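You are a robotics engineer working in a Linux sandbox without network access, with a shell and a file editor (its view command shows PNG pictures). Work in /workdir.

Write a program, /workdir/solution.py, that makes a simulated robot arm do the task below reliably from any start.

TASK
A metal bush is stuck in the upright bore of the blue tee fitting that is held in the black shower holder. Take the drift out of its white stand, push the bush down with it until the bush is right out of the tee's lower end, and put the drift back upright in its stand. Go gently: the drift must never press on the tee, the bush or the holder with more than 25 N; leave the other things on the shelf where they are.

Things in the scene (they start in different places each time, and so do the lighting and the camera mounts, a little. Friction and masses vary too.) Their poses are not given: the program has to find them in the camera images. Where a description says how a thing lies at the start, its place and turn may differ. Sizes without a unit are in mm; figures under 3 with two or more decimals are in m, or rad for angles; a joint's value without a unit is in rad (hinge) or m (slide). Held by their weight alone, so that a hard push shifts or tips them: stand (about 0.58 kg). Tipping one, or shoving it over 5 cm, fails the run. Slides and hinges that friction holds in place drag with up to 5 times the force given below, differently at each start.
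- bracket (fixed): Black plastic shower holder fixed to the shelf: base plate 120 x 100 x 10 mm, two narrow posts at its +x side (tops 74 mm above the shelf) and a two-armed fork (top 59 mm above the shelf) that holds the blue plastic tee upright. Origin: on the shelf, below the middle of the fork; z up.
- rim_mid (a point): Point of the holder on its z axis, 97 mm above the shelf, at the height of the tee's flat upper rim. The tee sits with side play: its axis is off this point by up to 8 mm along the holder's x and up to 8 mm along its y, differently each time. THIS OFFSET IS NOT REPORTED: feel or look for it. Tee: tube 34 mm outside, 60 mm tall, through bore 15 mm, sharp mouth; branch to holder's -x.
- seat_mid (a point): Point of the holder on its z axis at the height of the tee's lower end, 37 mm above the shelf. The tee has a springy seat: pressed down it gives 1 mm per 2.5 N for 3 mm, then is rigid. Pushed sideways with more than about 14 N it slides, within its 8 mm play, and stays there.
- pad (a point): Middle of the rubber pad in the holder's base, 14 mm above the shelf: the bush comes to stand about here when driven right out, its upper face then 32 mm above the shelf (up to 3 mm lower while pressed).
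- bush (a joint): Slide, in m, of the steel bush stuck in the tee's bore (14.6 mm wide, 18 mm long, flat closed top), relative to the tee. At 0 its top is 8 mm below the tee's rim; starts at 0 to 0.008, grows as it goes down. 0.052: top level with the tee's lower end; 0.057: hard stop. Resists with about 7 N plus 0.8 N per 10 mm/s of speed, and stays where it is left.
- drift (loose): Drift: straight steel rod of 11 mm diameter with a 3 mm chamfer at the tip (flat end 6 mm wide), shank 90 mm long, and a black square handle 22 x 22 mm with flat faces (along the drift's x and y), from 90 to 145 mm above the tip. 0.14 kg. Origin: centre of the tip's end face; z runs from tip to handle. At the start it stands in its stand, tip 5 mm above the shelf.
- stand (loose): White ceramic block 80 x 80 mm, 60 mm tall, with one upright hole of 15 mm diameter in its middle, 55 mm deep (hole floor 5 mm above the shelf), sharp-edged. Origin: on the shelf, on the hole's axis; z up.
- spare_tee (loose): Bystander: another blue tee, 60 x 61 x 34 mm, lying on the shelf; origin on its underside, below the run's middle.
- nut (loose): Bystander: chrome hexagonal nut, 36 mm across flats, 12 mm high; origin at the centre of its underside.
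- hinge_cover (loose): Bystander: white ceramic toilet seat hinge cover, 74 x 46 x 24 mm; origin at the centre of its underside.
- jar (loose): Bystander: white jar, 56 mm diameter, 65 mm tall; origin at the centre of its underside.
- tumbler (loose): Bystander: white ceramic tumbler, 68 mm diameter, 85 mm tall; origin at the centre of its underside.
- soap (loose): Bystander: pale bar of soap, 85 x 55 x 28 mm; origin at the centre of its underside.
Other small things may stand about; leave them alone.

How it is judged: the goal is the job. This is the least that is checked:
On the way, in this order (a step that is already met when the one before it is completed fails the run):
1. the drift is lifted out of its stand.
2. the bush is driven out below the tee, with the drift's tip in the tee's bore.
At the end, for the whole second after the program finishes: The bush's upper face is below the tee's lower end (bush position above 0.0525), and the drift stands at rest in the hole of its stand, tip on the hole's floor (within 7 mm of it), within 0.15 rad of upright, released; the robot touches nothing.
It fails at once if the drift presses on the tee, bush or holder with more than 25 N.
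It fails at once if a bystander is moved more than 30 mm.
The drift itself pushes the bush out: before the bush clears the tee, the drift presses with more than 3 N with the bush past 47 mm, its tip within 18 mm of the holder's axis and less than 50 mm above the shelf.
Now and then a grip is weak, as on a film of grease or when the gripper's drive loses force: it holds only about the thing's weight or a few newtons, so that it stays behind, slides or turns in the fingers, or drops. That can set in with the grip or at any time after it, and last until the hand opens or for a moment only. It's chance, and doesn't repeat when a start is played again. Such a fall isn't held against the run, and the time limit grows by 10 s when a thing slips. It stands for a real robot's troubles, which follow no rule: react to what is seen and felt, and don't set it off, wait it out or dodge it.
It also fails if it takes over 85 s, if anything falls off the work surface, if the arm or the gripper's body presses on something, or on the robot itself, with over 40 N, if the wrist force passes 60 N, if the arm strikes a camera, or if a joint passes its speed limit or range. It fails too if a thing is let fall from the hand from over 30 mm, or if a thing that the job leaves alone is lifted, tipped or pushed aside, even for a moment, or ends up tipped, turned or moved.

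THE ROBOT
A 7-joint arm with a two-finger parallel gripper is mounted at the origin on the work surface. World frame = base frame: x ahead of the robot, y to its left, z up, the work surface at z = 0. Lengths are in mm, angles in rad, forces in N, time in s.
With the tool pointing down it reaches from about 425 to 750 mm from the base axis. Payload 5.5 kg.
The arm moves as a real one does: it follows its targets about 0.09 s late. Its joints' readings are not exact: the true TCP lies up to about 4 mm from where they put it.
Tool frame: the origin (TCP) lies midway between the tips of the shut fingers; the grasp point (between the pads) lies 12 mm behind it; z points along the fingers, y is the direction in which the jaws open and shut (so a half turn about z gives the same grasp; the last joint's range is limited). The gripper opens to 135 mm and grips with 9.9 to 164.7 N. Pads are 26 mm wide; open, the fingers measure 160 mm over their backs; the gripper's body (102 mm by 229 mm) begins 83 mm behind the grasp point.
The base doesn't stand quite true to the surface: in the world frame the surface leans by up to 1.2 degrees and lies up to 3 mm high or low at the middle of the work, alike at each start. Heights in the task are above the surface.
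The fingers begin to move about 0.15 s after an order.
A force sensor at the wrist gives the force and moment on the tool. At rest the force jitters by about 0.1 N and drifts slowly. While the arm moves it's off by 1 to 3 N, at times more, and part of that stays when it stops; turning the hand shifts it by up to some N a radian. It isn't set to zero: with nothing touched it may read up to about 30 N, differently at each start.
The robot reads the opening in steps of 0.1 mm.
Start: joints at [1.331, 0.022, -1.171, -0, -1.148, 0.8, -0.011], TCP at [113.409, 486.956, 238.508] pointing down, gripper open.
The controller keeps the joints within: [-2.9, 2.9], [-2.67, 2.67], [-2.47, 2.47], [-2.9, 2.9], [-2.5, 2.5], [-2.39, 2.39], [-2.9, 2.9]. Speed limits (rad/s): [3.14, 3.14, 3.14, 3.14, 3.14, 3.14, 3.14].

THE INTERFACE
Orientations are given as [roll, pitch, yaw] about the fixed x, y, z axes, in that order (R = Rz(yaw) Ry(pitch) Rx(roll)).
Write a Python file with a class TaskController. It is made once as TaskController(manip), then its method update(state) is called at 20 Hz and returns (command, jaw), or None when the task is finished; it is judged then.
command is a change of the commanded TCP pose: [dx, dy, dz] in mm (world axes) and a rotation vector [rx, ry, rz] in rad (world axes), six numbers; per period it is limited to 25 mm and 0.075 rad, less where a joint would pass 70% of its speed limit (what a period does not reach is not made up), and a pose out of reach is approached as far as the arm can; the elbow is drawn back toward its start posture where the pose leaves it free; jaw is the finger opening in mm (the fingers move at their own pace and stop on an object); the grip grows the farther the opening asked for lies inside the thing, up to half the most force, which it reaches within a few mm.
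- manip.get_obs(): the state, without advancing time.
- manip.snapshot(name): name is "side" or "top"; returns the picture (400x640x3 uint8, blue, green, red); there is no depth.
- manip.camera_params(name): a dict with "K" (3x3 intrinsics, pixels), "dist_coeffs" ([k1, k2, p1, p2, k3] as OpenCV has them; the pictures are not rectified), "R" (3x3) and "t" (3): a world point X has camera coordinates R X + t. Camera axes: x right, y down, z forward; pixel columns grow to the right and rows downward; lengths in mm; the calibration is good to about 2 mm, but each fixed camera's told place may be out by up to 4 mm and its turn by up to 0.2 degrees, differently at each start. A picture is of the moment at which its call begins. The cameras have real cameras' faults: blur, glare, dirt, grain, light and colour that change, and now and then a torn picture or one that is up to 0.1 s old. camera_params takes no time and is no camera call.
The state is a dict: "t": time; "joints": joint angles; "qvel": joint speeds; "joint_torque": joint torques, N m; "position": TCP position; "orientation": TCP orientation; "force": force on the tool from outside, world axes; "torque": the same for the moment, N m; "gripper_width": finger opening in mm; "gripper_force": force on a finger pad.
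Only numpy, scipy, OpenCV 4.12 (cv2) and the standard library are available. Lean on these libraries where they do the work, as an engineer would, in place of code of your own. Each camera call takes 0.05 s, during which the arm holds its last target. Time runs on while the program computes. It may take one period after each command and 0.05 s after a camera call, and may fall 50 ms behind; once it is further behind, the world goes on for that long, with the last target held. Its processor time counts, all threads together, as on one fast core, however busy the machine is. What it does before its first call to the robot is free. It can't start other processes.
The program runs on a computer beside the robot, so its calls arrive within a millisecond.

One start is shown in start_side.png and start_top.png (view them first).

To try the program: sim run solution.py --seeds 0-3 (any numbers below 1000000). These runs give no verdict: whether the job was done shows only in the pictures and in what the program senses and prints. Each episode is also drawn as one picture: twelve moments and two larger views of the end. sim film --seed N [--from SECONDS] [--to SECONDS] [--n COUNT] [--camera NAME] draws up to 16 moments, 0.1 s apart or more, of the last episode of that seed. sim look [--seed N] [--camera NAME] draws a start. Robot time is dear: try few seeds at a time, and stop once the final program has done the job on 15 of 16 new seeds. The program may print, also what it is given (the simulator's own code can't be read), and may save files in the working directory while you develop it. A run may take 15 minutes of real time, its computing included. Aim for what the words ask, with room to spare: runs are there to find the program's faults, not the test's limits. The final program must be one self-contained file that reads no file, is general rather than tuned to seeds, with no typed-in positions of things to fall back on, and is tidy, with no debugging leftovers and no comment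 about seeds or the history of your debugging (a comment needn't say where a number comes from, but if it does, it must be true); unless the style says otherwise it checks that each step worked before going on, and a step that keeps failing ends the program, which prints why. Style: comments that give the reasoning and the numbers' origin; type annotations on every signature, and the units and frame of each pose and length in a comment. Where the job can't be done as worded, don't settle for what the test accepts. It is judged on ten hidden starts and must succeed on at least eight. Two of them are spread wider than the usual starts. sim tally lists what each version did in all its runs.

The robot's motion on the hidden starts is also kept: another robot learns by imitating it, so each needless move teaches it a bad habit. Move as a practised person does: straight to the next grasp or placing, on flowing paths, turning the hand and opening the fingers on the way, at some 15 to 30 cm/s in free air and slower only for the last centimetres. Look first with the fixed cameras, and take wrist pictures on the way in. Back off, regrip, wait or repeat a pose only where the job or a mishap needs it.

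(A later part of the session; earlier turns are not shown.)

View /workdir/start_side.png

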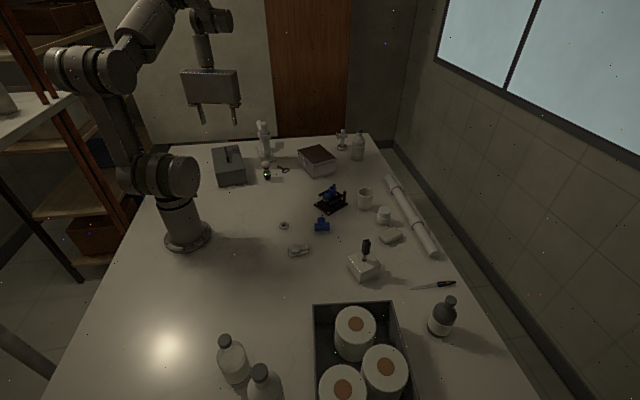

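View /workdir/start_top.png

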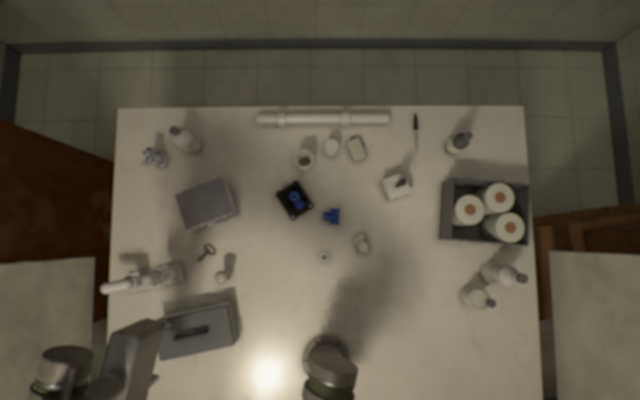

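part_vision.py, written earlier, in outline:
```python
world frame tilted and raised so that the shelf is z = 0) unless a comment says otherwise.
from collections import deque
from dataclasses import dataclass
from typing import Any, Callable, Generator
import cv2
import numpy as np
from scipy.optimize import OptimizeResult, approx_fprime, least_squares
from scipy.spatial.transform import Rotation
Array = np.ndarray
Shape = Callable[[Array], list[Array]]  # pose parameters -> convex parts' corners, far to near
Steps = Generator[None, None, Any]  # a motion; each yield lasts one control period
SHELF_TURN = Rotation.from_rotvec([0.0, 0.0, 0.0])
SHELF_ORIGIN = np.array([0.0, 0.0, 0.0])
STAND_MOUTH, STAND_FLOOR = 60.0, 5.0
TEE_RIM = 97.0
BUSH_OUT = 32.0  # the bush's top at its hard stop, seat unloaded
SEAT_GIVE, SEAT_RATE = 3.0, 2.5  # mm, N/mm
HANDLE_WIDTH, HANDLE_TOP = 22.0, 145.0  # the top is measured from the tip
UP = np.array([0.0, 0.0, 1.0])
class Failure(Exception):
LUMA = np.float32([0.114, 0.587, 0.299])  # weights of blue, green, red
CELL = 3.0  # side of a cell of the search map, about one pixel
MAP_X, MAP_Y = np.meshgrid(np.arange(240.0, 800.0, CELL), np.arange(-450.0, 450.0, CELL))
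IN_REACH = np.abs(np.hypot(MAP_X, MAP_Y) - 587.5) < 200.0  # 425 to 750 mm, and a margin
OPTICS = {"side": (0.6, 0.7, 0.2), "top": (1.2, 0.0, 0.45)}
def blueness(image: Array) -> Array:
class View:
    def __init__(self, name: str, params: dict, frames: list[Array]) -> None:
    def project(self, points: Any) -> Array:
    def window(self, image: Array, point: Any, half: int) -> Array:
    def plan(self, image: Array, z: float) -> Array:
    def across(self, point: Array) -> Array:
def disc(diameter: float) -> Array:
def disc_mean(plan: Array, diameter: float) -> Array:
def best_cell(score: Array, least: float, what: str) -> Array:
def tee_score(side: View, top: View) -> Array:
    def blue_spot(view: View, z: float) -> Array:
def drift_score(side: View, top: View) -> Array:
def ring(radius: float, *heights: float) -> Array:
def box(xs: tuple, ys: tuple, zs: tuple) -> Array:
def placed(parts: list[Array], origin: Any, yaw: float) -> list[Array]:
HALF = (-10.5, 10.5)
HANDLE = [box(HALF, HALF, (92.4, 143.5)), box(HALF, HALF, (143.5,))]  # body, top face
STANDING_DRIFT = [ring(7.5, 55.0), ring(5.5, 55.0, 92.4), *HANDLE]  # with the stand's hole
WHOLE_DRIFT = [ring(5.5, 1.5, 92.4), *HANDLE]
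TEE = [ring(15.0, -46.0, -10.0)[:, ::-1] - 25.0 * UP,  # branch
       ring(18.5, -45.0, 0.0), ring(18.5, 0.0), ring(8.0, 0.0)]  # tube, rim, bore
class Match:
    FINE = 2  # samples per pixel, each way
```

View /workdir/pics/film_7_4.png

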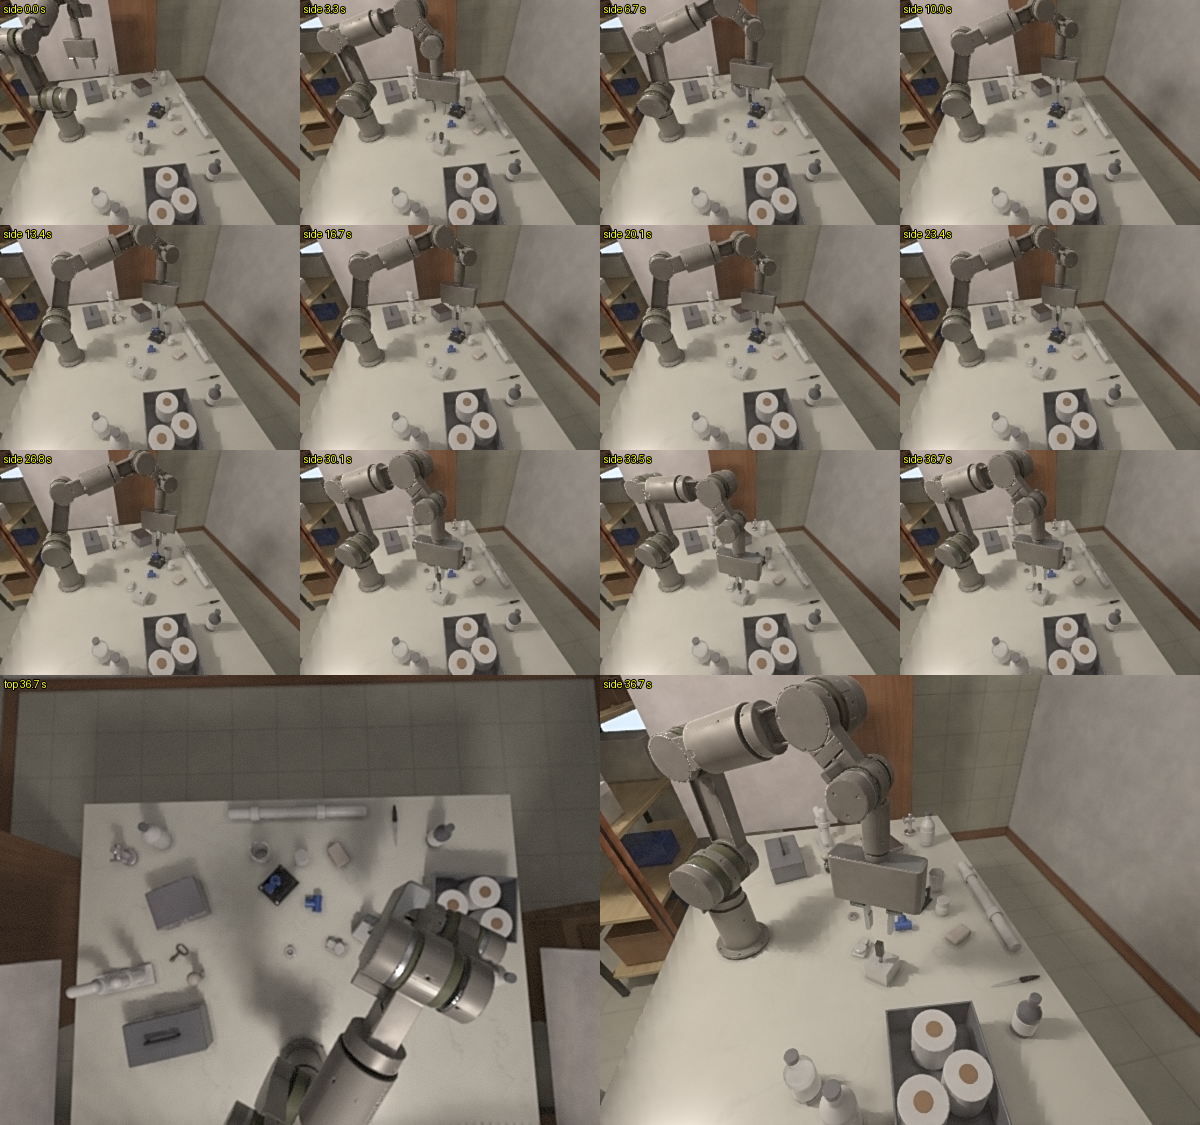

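```bash
cd /workdir; cat > t8.py <<'E'
import pickle,sys,glob
import part_vision as pv
from part_vision import *
np.set_printoptions(suppress=True,linewidth=200,precision=1)
rows=[]
class M2(Match):
    def explained(s,pose):
        e=np.zeros_like(s.image);e[s.used]=s.residual(pose);global last
        last=(s.image,s.image-e,s.behind,e+.5);v=super().explained(pose);print('  expl %.2f'%v,s.shades*10);return v
for f in sys.argv[1:]:
    d=pickle.load(open(f,'rb'));P=d['pics']
    S,T=[View(n,d['cam'][n],[p[3] for p in P[:6] if p[1]==n]) for n in('side','top')]
    pv.Match=Match;sc=survey(S,T);g=d['notes']['grip'][0][1];pv.Match=M2
    row=[]
    for tag,n,st,im in P[6:8]:
        tcp=st['position'];tip=np.r_[tcp[:2]+sc.tip_side[:2]-g[:2],tcp[2]-105]
        j=Rotation.from_euler('xyz',st['orientation']).apply([0,1,0])
        print(f,fit_held(View(n,d['cam'][n],[im]*3),sc.scenery,tip,tip+105*UP,j))
        for a in last:
            c=np.zeros((80,36));c[:min(80,a.shape[0]),:min(36,a.shape[1])]=a[:80,:36];row.append(c)
    rows.append(np.hstack(row))
cv2.imwrite('pics/a.png',cv2.resize((np.vstack(rows).clip(0,1.3)*196).astype(np.uint8),None,fx=6,fy=6,interpolation=0))
E
python3 t8.py logs/r176*.pkl
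```

View /workdir/pics/a.png

```text
  expl 0.96 [4.6 5.3 1.4 4.6 4.6]
logs/r17642977.pkl (np.float64(-1.6011529956706796), np.float64(1.0623910837075097))
  expl 0.87 [4.6 5.4 1.6 2.8 4.3]
logs/r17642977.pkl (np.float64(-1.4301539147428046), np.float64(-1.6329111602001904))
  expl 0.96 [4.9 5.4 2.2 7.2 5.1]
logs/r17643408.pkl (np.float64(-1.2944673783521559), np.float64(-3.6643243947590896))
  expl 0.94 [4.9 6.2 2.2 6.4 4.9]
logs/r17643408.pkl (np.float64(-1.4471810477306013), np.float64(-3.1443631581227662))
  expl 0.87 [5.5 5.1 2.1 1.4 5.9]
logs/r17673311.pkl (np.float64(-5.58524115155613), np.float64(-5.58326011046087))
  expl 0.89 [6.2 7.8 3.8 3.5 6.6]
logs/r17673311.pkl (np.float64(-4.115292340783225), np.float64(-7.548650571978721))
```

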